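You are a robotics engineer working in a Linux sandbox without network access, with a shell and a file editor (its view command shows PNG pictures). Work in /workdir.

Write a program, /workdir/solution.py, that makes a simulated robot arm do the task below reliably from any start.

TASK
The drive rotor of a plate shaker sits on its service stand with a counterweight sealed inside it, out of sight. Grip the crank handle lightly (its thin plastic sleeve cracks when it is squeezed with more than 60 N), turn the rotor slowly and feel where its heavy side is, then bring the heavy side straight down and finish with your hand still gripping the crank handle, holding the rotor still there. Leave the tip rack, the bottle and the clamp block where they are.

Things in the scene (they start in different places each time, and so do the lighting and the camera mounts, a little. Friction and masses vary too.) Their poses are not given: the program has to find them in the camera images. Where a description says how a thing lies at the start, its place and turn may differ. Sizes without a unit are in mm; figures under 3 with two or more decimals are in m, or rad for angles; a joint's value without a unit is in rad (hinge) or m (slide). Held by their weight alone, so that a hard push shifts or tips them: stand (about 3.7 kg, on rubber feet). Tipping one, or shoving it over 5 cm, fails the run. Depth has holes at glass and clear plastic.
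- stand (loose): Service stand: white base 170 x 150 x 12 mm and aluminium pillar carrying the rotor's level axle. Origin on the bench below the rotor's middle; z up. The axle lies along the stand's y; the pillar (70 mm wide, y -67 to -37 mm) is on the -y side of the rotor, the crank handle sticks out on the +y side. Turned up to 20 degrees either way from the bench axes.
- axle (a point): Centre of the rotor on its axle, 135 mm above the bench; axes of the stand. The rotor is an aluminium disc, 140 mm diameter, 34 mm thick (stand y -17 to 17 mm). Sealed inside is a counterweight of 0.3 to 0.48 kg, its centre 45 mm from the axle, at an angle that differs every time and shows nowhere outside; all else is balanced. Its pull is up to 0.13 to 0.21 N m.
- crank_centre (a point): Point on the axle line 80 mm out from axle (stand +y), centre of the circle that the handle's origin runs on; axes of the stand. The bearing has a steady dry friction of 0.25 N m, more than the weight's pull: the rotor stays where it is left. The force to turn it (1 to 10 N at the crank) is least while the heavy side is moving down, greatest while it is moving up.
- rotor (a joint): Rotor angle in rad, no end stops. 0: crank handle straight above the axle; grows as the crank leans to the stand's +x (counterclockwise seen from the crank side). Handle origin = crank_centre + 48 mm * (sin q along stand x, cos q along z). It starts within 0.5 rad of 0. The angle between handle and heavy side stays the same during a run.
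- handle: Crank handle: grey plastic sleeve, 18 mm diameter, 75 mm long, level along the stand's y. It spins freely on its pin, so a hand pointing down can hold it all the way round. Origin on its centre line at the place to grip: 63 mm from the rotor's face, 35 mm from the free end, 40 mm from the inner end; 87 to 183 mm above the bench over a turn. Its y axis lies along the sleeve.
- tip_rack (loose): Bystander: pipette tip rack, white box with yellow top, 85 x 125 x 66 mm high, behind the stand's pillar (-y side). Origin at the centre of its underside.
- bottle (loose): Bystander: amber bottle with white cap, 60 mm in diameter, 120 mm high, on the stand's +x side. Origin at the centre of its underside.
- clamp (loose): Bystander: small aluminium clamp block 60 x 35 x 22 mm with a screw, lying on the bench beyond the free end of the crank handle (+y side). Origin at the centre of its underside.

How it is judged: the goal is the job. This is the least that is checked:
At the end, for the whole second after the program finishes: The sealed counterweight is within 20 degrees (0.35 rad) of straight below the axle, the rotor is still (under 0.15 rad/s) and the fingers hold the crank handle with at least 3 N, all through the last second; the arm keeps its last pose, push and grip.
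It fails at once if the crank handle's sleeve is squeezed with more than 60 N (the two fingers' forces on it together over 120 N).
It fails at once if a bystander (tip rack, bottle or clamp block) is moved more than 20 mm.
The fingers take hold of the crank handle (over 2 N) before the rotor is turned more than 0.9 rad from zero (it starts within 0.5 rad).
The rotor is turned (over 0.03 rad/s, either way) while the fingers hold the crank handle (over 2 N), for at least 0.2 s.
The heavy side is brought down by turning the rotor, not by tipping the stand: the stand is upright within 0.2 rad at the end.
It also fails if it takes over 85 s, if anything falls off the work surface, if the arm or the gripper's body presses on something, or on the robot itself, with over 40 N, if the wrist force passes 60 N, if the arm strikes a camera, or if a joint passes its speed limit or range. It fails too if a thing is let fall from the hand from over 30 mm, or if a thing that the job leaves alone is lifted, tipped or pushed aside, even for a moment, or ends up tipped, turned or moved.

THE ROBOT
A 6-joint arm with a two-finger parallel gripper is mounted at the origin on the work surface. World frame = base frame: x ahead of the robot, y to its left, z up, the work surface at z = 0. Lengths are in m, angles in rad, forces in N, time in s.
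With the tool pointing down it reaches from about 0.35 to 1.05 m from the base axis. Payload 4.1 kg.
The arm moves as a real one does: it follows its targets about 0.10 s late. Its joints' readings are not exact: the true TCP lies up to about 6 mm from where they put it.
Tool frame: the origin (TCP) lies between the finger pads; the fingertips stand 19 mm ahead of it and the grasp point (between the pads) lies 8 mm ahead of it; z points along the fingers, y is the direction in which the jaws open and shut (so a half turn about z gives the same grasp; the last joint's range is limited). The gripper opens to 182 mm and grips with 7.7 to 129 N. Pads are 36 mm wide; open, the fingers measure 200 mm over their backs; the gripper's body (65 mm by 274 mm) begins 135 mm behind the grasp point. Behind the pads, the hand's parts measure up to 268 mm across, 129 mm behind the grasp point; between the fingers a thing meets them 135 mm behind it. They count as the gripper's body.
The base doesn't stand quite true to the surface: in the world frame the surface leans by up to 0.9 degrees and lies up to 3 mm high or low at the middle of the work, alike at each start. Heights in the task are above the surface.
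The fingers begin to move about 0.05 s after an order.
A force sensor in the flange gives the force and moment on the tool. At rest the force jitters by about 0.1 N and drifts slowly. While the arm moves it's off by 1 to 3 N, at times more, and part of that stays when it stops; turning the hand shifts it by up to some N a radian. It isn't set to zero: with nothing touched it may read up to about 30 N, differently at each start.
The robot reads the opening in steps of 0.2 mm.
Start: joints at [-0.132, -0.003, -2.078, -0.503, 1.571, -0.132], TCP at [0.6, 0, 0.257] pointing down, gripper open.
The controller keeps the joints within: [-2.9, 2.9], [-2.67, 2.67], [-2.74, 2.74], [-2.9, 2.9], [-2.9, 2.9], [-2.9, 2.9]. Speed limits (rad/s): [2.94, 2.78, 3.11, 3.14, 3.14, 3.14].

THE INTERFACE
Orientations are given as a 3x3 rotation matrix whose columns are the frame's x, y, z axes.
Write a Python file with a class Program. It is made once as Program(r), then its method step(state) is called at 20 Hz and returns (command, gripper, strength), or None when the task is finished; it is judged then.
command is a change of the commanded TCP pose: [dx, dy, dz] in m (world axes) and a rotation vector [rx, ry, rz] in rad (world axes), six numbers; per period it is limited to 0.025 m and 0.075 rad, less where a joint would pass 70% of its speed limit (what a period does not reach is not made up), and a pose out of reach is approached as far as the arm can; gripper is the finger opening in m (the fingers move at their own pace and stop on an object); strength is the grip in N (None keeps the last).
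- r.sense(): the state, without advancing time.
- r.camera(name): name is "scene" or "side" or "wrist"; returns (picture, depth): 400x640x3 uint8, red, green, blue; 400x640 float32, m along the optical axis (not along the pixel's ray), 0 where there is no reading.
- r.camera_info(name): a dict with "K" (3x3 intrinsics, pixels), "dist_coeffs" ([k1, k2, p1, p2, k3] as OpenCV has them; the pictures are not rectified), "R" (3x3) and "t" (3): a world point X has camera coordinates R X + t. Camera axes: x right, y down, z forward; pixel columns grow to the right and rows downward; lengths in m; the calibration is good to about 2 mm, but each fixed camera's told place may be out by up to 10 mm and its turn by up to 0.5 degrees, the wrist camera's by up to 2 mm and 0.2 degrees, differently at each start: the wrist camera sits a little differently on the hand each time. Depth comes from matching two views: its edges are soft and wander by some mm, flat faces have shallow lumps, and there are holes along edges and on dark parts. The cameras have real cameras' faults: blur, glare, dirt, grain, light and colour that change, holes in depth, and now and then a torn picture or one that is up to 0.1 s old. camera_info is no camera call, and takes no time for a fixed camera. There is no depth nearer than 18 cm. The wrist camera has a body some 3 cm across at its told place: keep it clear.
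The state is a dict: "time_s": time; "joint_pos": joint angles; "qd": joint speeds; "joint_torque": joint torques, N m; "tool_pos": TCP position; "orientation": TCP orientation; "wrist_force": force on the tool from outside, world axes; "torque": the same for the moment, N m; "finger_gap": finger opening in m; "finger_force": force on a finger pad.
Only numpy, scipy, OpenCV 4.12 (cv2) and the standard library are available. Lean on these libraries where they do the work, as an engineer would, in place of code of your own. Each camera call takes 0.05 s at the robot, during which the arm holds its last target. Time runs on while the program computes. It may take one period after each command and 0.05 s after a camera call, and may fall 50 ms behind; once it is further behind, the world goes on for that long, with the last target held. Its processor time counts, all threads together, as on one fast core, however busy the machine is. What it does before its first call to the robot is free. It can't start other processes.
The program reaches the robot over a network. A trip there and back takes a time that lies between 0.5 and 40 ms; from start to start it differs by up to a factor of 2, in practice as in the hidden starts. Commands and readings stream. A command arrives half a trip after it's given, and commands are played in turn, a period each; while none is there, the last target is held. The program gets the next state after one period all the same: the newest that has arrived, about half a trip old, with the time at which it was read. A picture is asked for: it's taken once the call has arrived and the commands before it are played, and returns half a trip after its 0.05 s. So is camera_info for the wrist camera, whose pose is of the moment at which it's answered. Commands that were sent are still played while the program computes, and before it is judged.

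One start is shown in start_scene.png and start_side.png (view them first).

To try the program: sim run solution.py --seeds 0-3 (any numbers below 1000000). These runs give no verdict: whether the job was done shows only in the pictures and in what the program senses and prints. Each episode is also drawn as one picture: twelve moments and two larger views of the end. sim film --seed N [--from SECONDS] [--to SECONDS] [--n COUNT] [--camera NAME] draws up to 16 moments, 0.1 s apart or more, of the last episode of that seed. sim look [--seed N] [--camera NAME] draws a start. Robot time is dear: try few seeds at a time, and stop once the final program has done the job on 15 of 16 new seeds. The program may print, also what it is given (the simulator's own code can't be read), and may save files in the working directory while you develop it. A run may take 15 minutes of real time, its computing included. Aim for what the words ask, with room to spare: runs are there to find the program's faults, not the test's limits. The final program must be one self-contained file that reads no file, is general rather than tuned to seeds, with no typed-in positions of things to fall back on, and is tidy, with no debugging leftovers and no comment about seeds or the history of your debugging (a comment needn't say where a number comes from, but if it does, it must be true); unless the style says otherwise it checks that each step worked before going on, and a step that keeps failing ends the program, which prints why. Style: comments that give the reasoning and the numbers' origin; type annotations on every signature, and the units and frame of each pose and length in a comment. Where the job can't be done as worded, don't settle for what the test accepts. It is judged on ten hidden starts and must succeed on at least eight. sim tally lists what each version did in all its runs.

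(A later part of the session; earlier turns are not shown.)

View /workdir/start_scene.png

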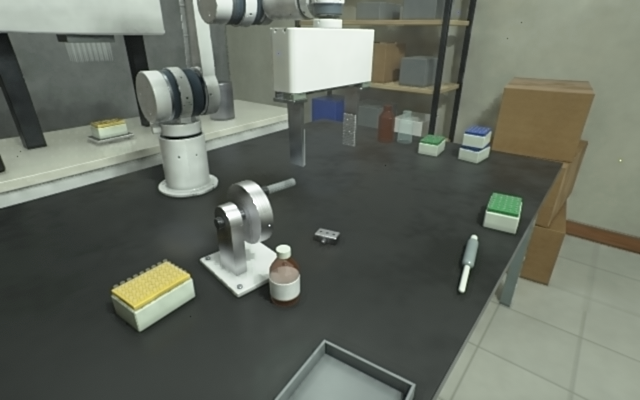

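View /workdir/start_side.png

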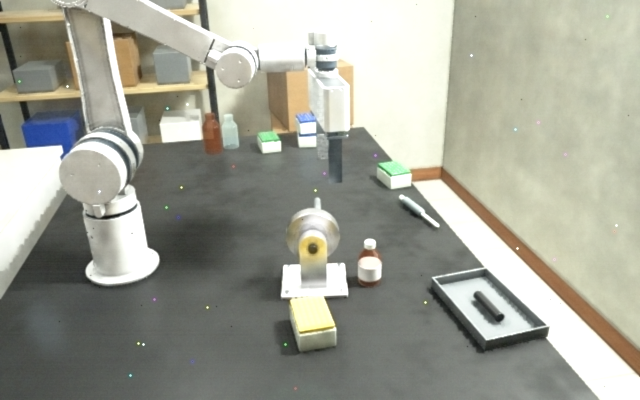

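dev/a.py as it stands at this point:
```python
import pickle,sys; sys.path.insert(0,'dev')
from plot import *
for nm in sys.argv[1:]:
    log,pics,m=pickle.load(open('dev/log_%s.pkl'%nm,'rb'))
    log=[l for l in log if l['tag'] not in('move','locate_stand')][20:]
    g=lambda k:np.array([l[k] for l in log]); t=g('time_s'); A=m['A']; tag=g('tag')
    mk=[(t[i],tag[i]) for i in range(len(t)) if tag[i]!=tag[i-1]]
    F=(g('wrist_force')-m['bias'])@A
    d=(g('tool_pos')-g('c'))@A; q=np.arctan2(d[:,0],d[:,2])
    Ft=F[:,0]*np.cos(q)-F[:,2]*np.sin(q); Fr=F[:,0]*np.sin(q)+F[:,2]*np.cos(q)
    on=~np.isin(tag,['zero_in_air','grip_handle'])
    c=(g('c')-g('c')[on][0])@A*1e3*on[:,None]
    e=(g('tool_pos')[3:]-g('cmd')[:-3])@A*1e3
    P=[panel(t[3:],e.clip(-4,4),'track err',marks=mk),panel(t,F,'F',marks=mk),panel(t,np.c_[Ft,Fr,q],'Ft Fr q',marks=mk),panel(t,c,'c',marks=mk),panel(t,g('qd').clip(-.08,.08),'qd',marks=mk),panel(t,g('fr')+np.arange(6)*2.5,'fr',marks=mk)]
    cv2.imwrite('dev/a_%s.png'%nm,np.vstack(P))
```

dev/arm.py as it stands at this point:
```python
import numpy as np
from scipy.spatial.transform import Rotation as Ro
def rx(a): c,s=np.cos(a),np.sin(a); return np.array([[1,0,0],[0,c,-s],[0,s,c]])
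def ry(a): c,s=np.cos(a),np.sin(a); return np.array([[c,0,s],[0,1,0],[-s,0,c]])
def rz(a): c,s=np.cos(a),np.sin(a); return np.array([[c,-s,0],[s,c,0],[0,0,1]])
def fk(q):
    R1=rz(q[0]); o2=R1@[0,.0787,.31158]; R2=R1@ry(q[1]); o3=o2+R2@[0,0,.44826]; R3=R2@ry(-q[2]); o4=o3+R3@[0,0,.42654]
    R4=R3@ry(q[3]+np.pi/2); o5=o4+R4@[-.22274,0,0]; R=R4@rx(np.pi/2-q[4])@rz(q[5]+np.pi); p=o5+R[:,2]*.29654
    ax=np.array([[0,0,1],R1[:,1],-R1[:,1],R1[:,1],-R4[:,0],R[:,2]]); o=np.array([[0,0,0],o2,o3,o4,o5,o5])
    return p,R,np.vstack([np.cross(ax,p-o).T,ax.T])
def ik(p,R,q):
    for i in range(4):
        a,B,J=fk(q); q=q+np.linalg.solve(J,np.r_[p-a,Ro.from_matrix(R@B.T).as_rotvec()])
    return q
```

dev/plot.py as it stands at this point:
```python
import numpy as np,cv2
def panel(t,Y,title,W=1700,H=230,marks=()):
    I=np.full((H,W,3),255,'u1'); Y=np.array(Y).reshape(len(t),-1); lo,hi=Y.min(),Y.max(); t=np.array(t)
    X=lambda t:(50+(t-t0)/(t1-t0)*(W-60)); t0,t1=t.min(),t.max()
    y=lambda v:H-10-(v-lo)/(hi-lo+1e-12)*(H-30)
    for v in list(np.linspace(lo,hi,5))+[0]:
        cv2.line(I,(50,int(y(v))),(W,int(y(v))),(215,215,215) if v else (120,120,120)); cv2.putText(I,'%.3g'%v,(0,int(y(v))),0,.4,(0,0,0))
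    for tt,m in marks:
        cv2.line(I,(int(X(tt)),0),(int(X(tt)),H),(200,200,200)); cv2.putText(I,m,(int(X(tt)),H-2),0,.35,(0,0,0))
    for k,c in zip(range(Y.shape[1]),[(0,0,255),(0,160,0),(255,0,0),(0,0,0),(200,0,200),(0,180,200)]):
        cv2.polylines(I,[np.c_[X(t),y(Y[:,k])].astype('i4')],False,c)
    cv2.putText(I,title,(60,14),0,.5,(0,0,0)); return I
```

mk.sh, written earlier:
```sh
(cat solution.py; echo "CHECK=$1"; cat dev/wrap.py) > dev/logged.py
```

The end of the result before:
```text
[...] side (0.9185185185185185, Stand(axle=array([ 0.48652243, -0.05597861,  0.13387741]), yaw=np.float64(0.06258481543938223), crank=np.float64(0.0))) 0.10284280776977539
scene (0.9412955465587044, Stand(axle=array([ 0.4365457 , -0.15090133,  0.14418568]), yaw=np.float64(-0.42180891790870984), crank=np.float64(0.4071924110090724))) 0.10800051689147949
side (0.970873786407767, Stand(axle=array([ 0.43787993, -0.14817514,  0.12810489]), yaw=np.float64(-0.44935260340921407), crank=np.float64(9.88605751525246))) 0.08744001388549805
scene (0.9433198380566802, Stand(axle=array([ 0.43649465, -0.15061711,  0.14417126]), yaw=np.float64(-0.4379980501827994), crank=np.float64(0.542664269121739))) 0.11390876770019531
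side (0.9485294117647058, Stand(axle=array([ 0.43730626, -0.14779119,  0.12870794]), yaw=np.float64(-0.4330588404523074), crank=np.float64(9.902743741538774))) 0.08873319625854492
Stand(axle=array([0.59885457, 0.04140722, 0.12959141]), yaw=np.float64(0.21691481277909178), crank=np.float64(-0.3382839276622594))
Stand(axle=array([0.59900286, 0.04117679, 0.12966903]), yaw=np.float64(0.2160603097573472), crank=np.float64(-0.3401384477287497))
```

```bash
cd /workdir; sh dev/mk.sh 1; sim run dev/logged.py --seeds 2-3; python3 dev/a.py 144822
```

View /workdir/dev/a_144822.png

```text
seed 2: ran (57.72 s, 0.33 s of it while the program computed)
  peaks (forces smoothed over 0.04 s; joint_speed as a share of its limit): {'wrist_N': 31.66, 'joint_speed': 0.38}
  printed:
    144822
    Stand(axle=array([ 0.47894529, -0.05950815,  0.12833471]), yaw=np.float64(0.02206461847053403), crank=np.float64(0.4397968632364885))
    Stopped at 56.4 s: the crank keeps binding
seed 3: stopped at 85.00 s: out of time (85.0 s, 0.47 s of it while the program computed)
  peaks (forces smoothed over 0.04 s; joint_speed as a share of its limit): {'wrist_N': 37.13, 'joint_speed': 0.34}
  printed:
    7289
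    Stand(axle=array([0.45720216, 0.01622314, 0.12942127]), yaw=np.float64(0.30319502845399665), crank=np.float64(-0.19739847621119833))
    Felt a pull of 4.44 N and friction of 5.89 N (misfit 1.34 N): heavy side down at 2.37 rad
seed 2 drawn, picture: /workdir/pics/film_7_2.png
seed 3 drawn, picture: /workdir/pics/film_7_3.png
2 run
```

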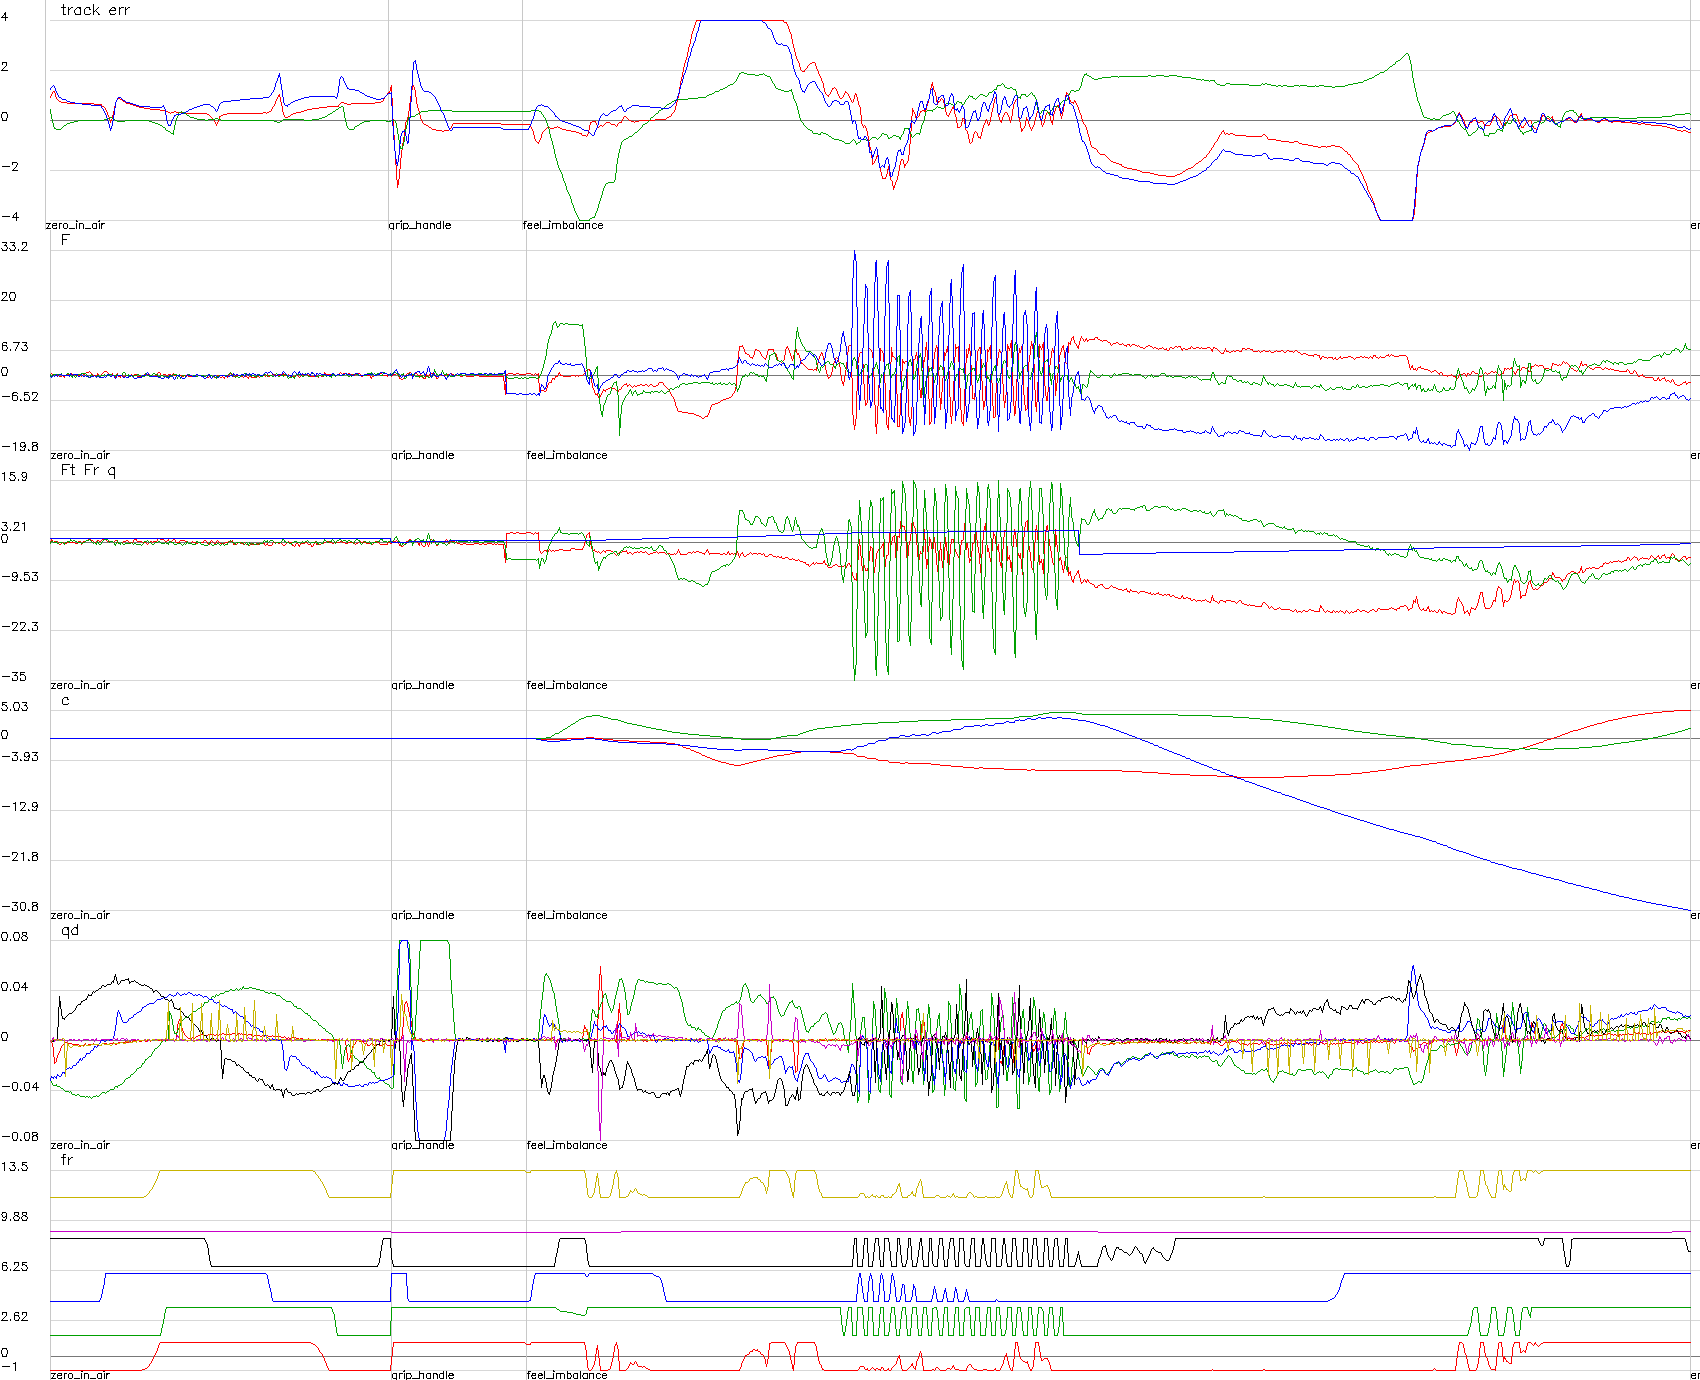

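```bash
cd /workdir; cp dev/log_144822.pkl dev/log_bad2.pkl; cat > dev/id3.py <<'E'
import pickle,sys; sys.path.insert(0,'dev')
from arm import *; from plot import *
np.set_printoptions(precision=4,suppress=True,linewidth=150)
Kp=np.array([4500,4500,3150,1200,410,370.])
log,pics,m=pickle.load(open('dev/log_43408.pkl','rb')); A=m['A']; Rc=np.c_[A[:,1],A[:,0],[0,0,-1]]
log=[l for l in log if l['tag'] not in('start','view','dry0')]
g=lambda k:np.array([l[k] for l in log]); t=g('time_s'); tag=g('tag')
q=g('joint_pos'); qd=g('qd'); tau=g('joint_torque'); u=np.array([ik(l['cmd'],Rc,l['joint_pos']) for l in log])
e=np.array([np.interp(t-.16,t,u[:,j]) for j in range(6)]).T-q
e-=e[tag=='dry+'].mean(0)
F=g('wrist_force')-m['bias']; M=g('torque'); M=M-M[tag=='tare'].mean(0)
P=[panel(t,np.c_[np.linalg.norm(F,axis=1),g('finger_force')/5,np.linalg.norm(M,axis=1)],'|F|',H=170)]
for j in range(5):
    T=tau[:,j]-tau[:,j].mean()
    P.append(panel(t,np.c_[e[:,j]*Kp[j],T,T-e[:,j]*Kp[j],np.sign(qd[:,j])*(abs(qd[:,j])>.003)*T.std()/4],'j%d Kp e, tau, integ, moving'%(j+1),H=270))
cv2.imwrite('dev/v.png',np.vstack(P))
E
python3 dev/id3.py
```

View /workdir/dev/v.png

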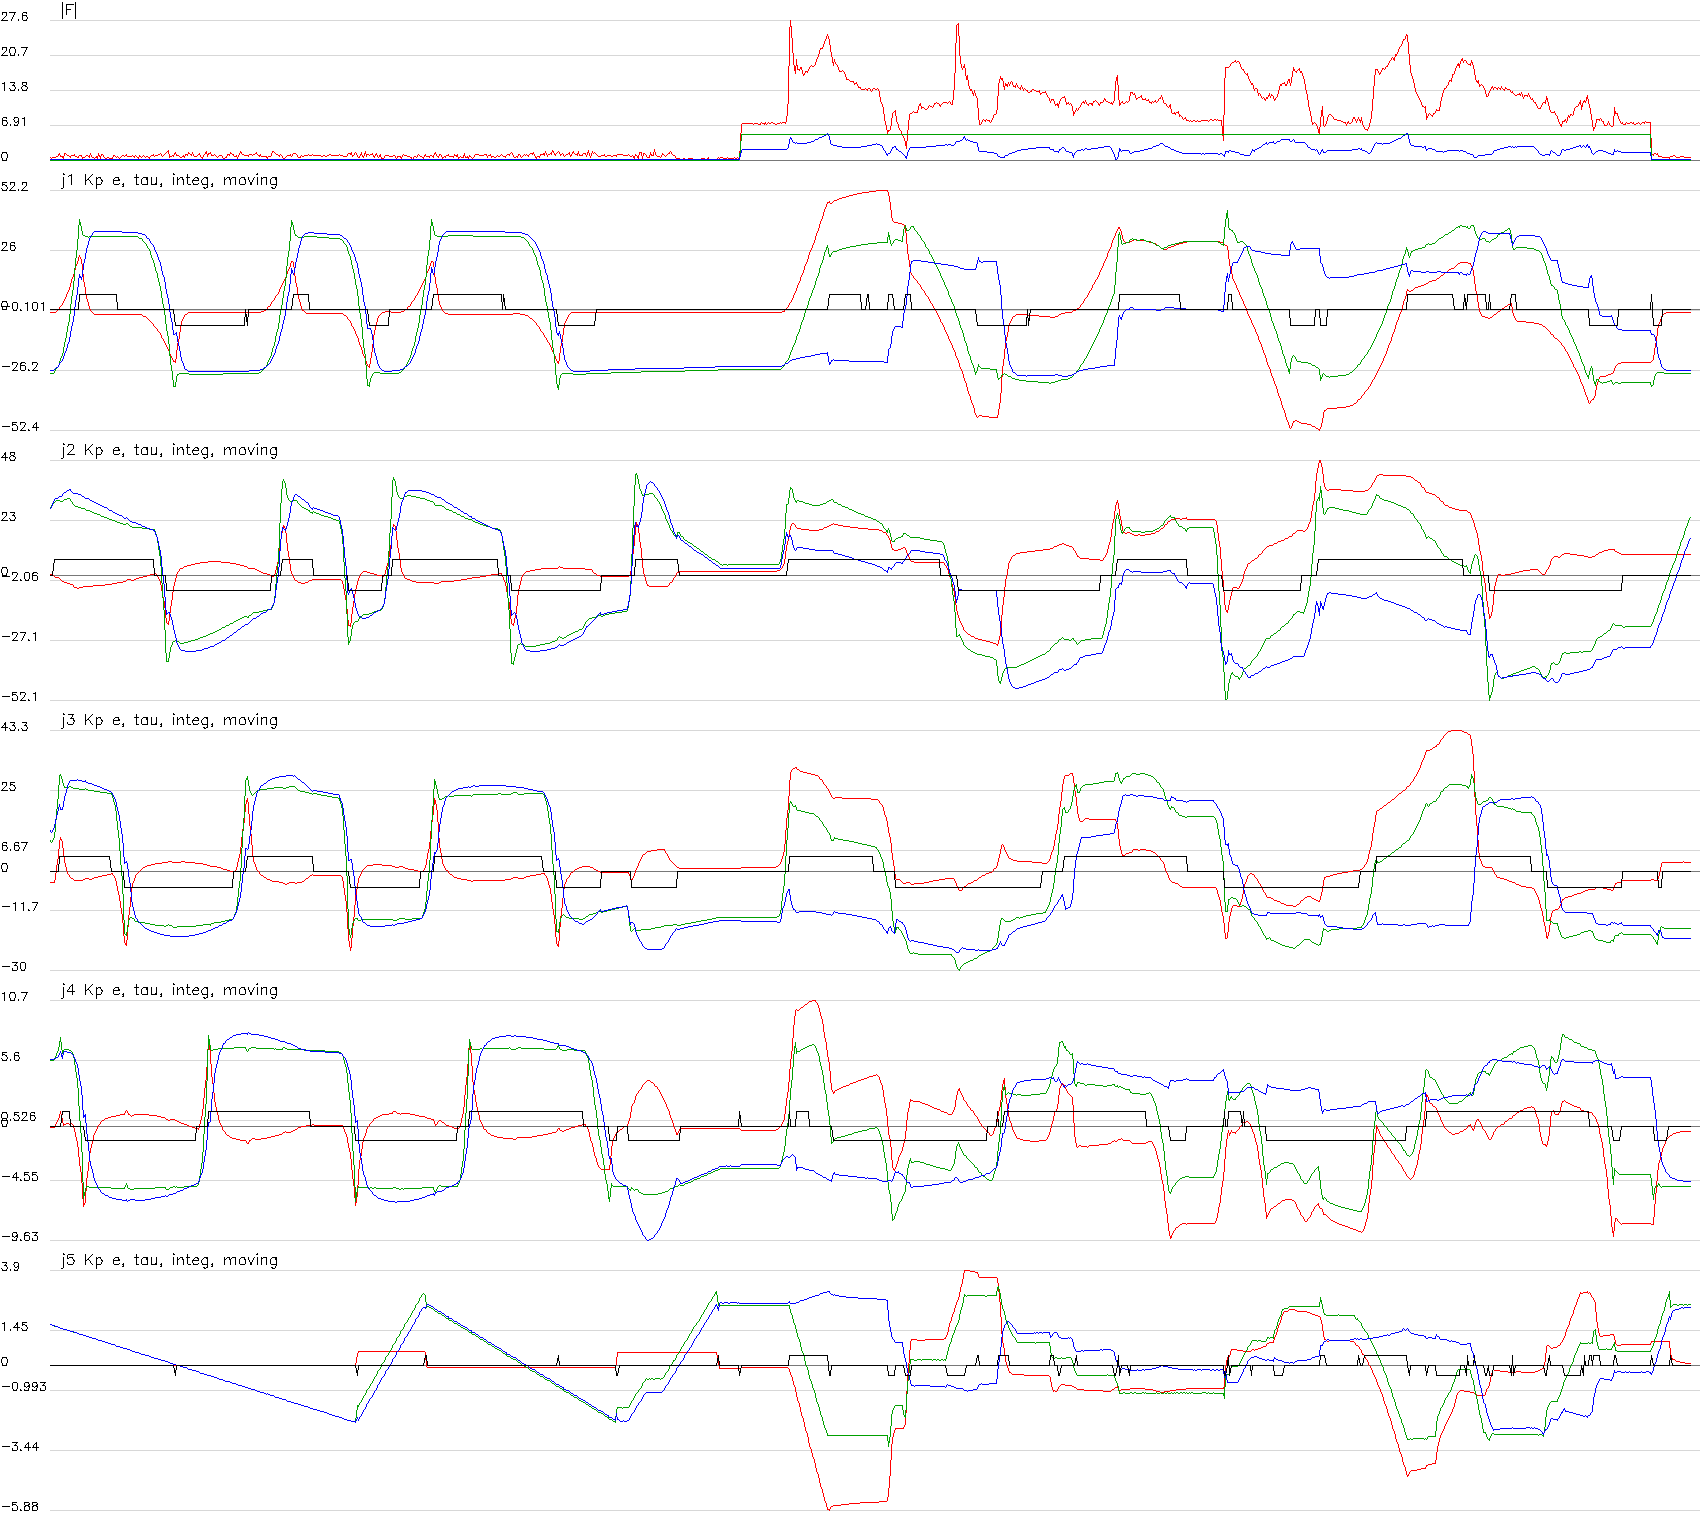

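```bash
cd /workdir; cat > dev/id4.py <<'E'
import pickle,sys; sys.path.insert(0,'dev')
from arm import *; from plot import *
from scipy.ndimage import uniform_filter1d as uf
np.set_printoptions(precision=4,suppress=True,linewidth=150)
Kp=np.array([4500,4500,3150,1200,410,370.])
log,pics,m=pickle.load(open('dev/log_43408.pkl','rb')); A=m['A']; Rc=np.c_[A[:,1],A[:,0],[0,0,-1]]
log=[l for l in log if l['tag'] not in('start','view','dry0')]
g=lambda k:np.array([l[k] for l in log]); t=g('time_s'); tag=g('tag')
q=g('joint_pos'); qd=g('qd'); tau=g('joint_torque'); u=np.array([ik(l['cmd'],Rc,l['joint_pos']) for l in log])
F=g('wrist_force')-m['bias']; M=g('torque'); M=M-M[tag=='tare'].mean(0)
dry=np.isin(tag,['dry+','dry1','dry-'])
# servo fit with gravity features
def grav(q):
    a=q[:,1];b=a-q[:,2];c=b+q[:,3]; return np.c_[np.sin(a),np.sin(b),np.cos(b)]
for j in range(4):
  best=[]
  for d in np.arange(.1,.2,.005):
    ud=np.interp(t-d,t,u[:,j]); e=ud-q[:,j]; I=np.cumsum(e)*.05-e*.025
    X=np.c_[e,I,qd[:,j],np.gradient(ud,t),np.ones(len(t)),t]
    dX=(X[2:]-X[:-2])[dry[1:-1]][5:]; dy=(tau[2:,j]-tau[:-2,j])[dry[1:-1]][5:]
    dX=np.c_[dX[:,[0,1,2,3,5]],(grav(q)[2:]-grav(q)[:-2])[dry[1:-1]][5:,:2]]
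    c=np.linalg.lstsq(dX,dy,rcond=None)[0]; best.append((np.std(dX@c-dy),d,c))
  for b in best[::4]: print(j,'%.3f %.3f'%b[:2],b[2])
e=np.array([np.interp(t-.14,t,u[:,j]) for j in range(6)]).T-q
e-=e[tag=='dry+'].mean(0)
J=np.array([fk(x)[2] for x in q]); ep=np.einsum('nij,nj->ni',J,e)
integ=(tau-e*Kp); rate=np.gradient(integ,t,axis=0)/Kp/4
w=np.array([1,0.3,1,1,1,1]); ratio=uf((rate*e*w).sum(1),3)/uf((e*e*w).sum(1),3)
Mt=M-np.cross([0,0,-.27],F)
s=t>t[tag=='close'][0]
n=np.linalg.norm
P=[panel(t[s],ratio[s].clip(-.2,1.2),'ratio'),panel(t[s],(F@A)[s],'F'),panel(t[s],(ep[:,:3]@A)[s]*1e3,'e'),panel(t[s],np.c_[(F*ep[:,:3]).sum(1)/n(F,axis=1)*1e3,ratio.clip(0,1)*3][s],'F.e/|F|'),panel(t[s],np.c_[(F*ep[:,:3]).sum(1)/n(ep[:,:3],axis=1),ratio.clip(0,1)*10][s],'F.e/|e|'),panel(t[s],np.c_[n(F,axis=1),ratio.clip(0,1)*10][s],'|F|')]
cv2.imwrite('dev/v.png',np.vstack(P))
E
python3 dev/id4.py
```

View /workdir/dev/v.png

```text
0 0.284 0.100 [ 4626.5186 17989.4482  -365.3266    58.2654   -15.9703   -84.7223   -73.7889]
0 0.280 0.120 [ 4630.3631 18037.459   -365.6376   157.6988   -16.0146   -46.9032   -39.6399]
0 0.279 0.140 [ 4634.2667 18076.3505  -365.7953   257.6009   -16.0497    -9.1659    -5.6357]
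0 0.279 0.160 [ 4638.1866 18109.0302  -365.8088   348.4543   -16.0792    28.6687    28.4398]
0 0.283 0.180 [ 4641.7574 18134.4335  -365.6337   430.99     -16.1024    66.6425    62.6418]
1 0.581 0.100 [ 5215.9914 23775.3742  -441.9107   225.8279     2.136  -1221.064     17.7121]
1 0.573 0.120 [ 5680.9814 23821.1312  -444.6846   332.6002     2.1516  -749.9827    14.4246]
1 0.581 0.140 [ 6154.9832 23847.8616  -446.2821   454.9828     2.1681  -281.4537     8.0757]
1 0.619 0.160 [ 6633.6315 23821.2882  -445.1005   580.9923     2.1742   185.742      0.5156]
1 0.694 0.180 [ 7109.6084 23720.0356  -440.3616   710.966      2.1636   648.3083    -7.8265]
2 0.504 0.100 [ 2772.7048 11271.6834  -160.2713    46.4145    22.2646  -541.8375 -1210.1846]
2 0.354 0.120 [ 2945.67   12075.6136  -167.3496    95.8077    23.9175  -349.5487  -769.0524]
2 0.244 0.140 [ 3149.0672 12652.2065  -172.4838   154.2747    25.1081  -123.7721  -250.761 ]
2 0.272 0.160 [ 3372.686  12897.6868  -174.4129   216.9431    25.6183   123.2205   315.6683]
2 0.426 0.180 [ 3596.7533 12745.0534  -172.429    284.8954    25.3079   370.3169   881.8621]
3 0.237 0.100 [1203.9624 3461.7353  -23.4766  -10.5806    6.6151    2.9426 -369.7894]
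3 0.158 0.120 [1194.2692 4131.3048  -27.4127   10.7656    7.908     2.028  -268.785 ]
3 0.068 0.140 [1184.8669 4587.8279  -30.1033   33.9291    8.7877    0.4294 -103.4393]
3 0.076 0.160 [1177.9177 4607.492   -30.2696   57.7917    8.8214   -1.4867   96.3215]
3 0.169 0.180 [1175.5156 4167.961   -27.726    82.6518    7.9666   -3.2056  271.8336]
```

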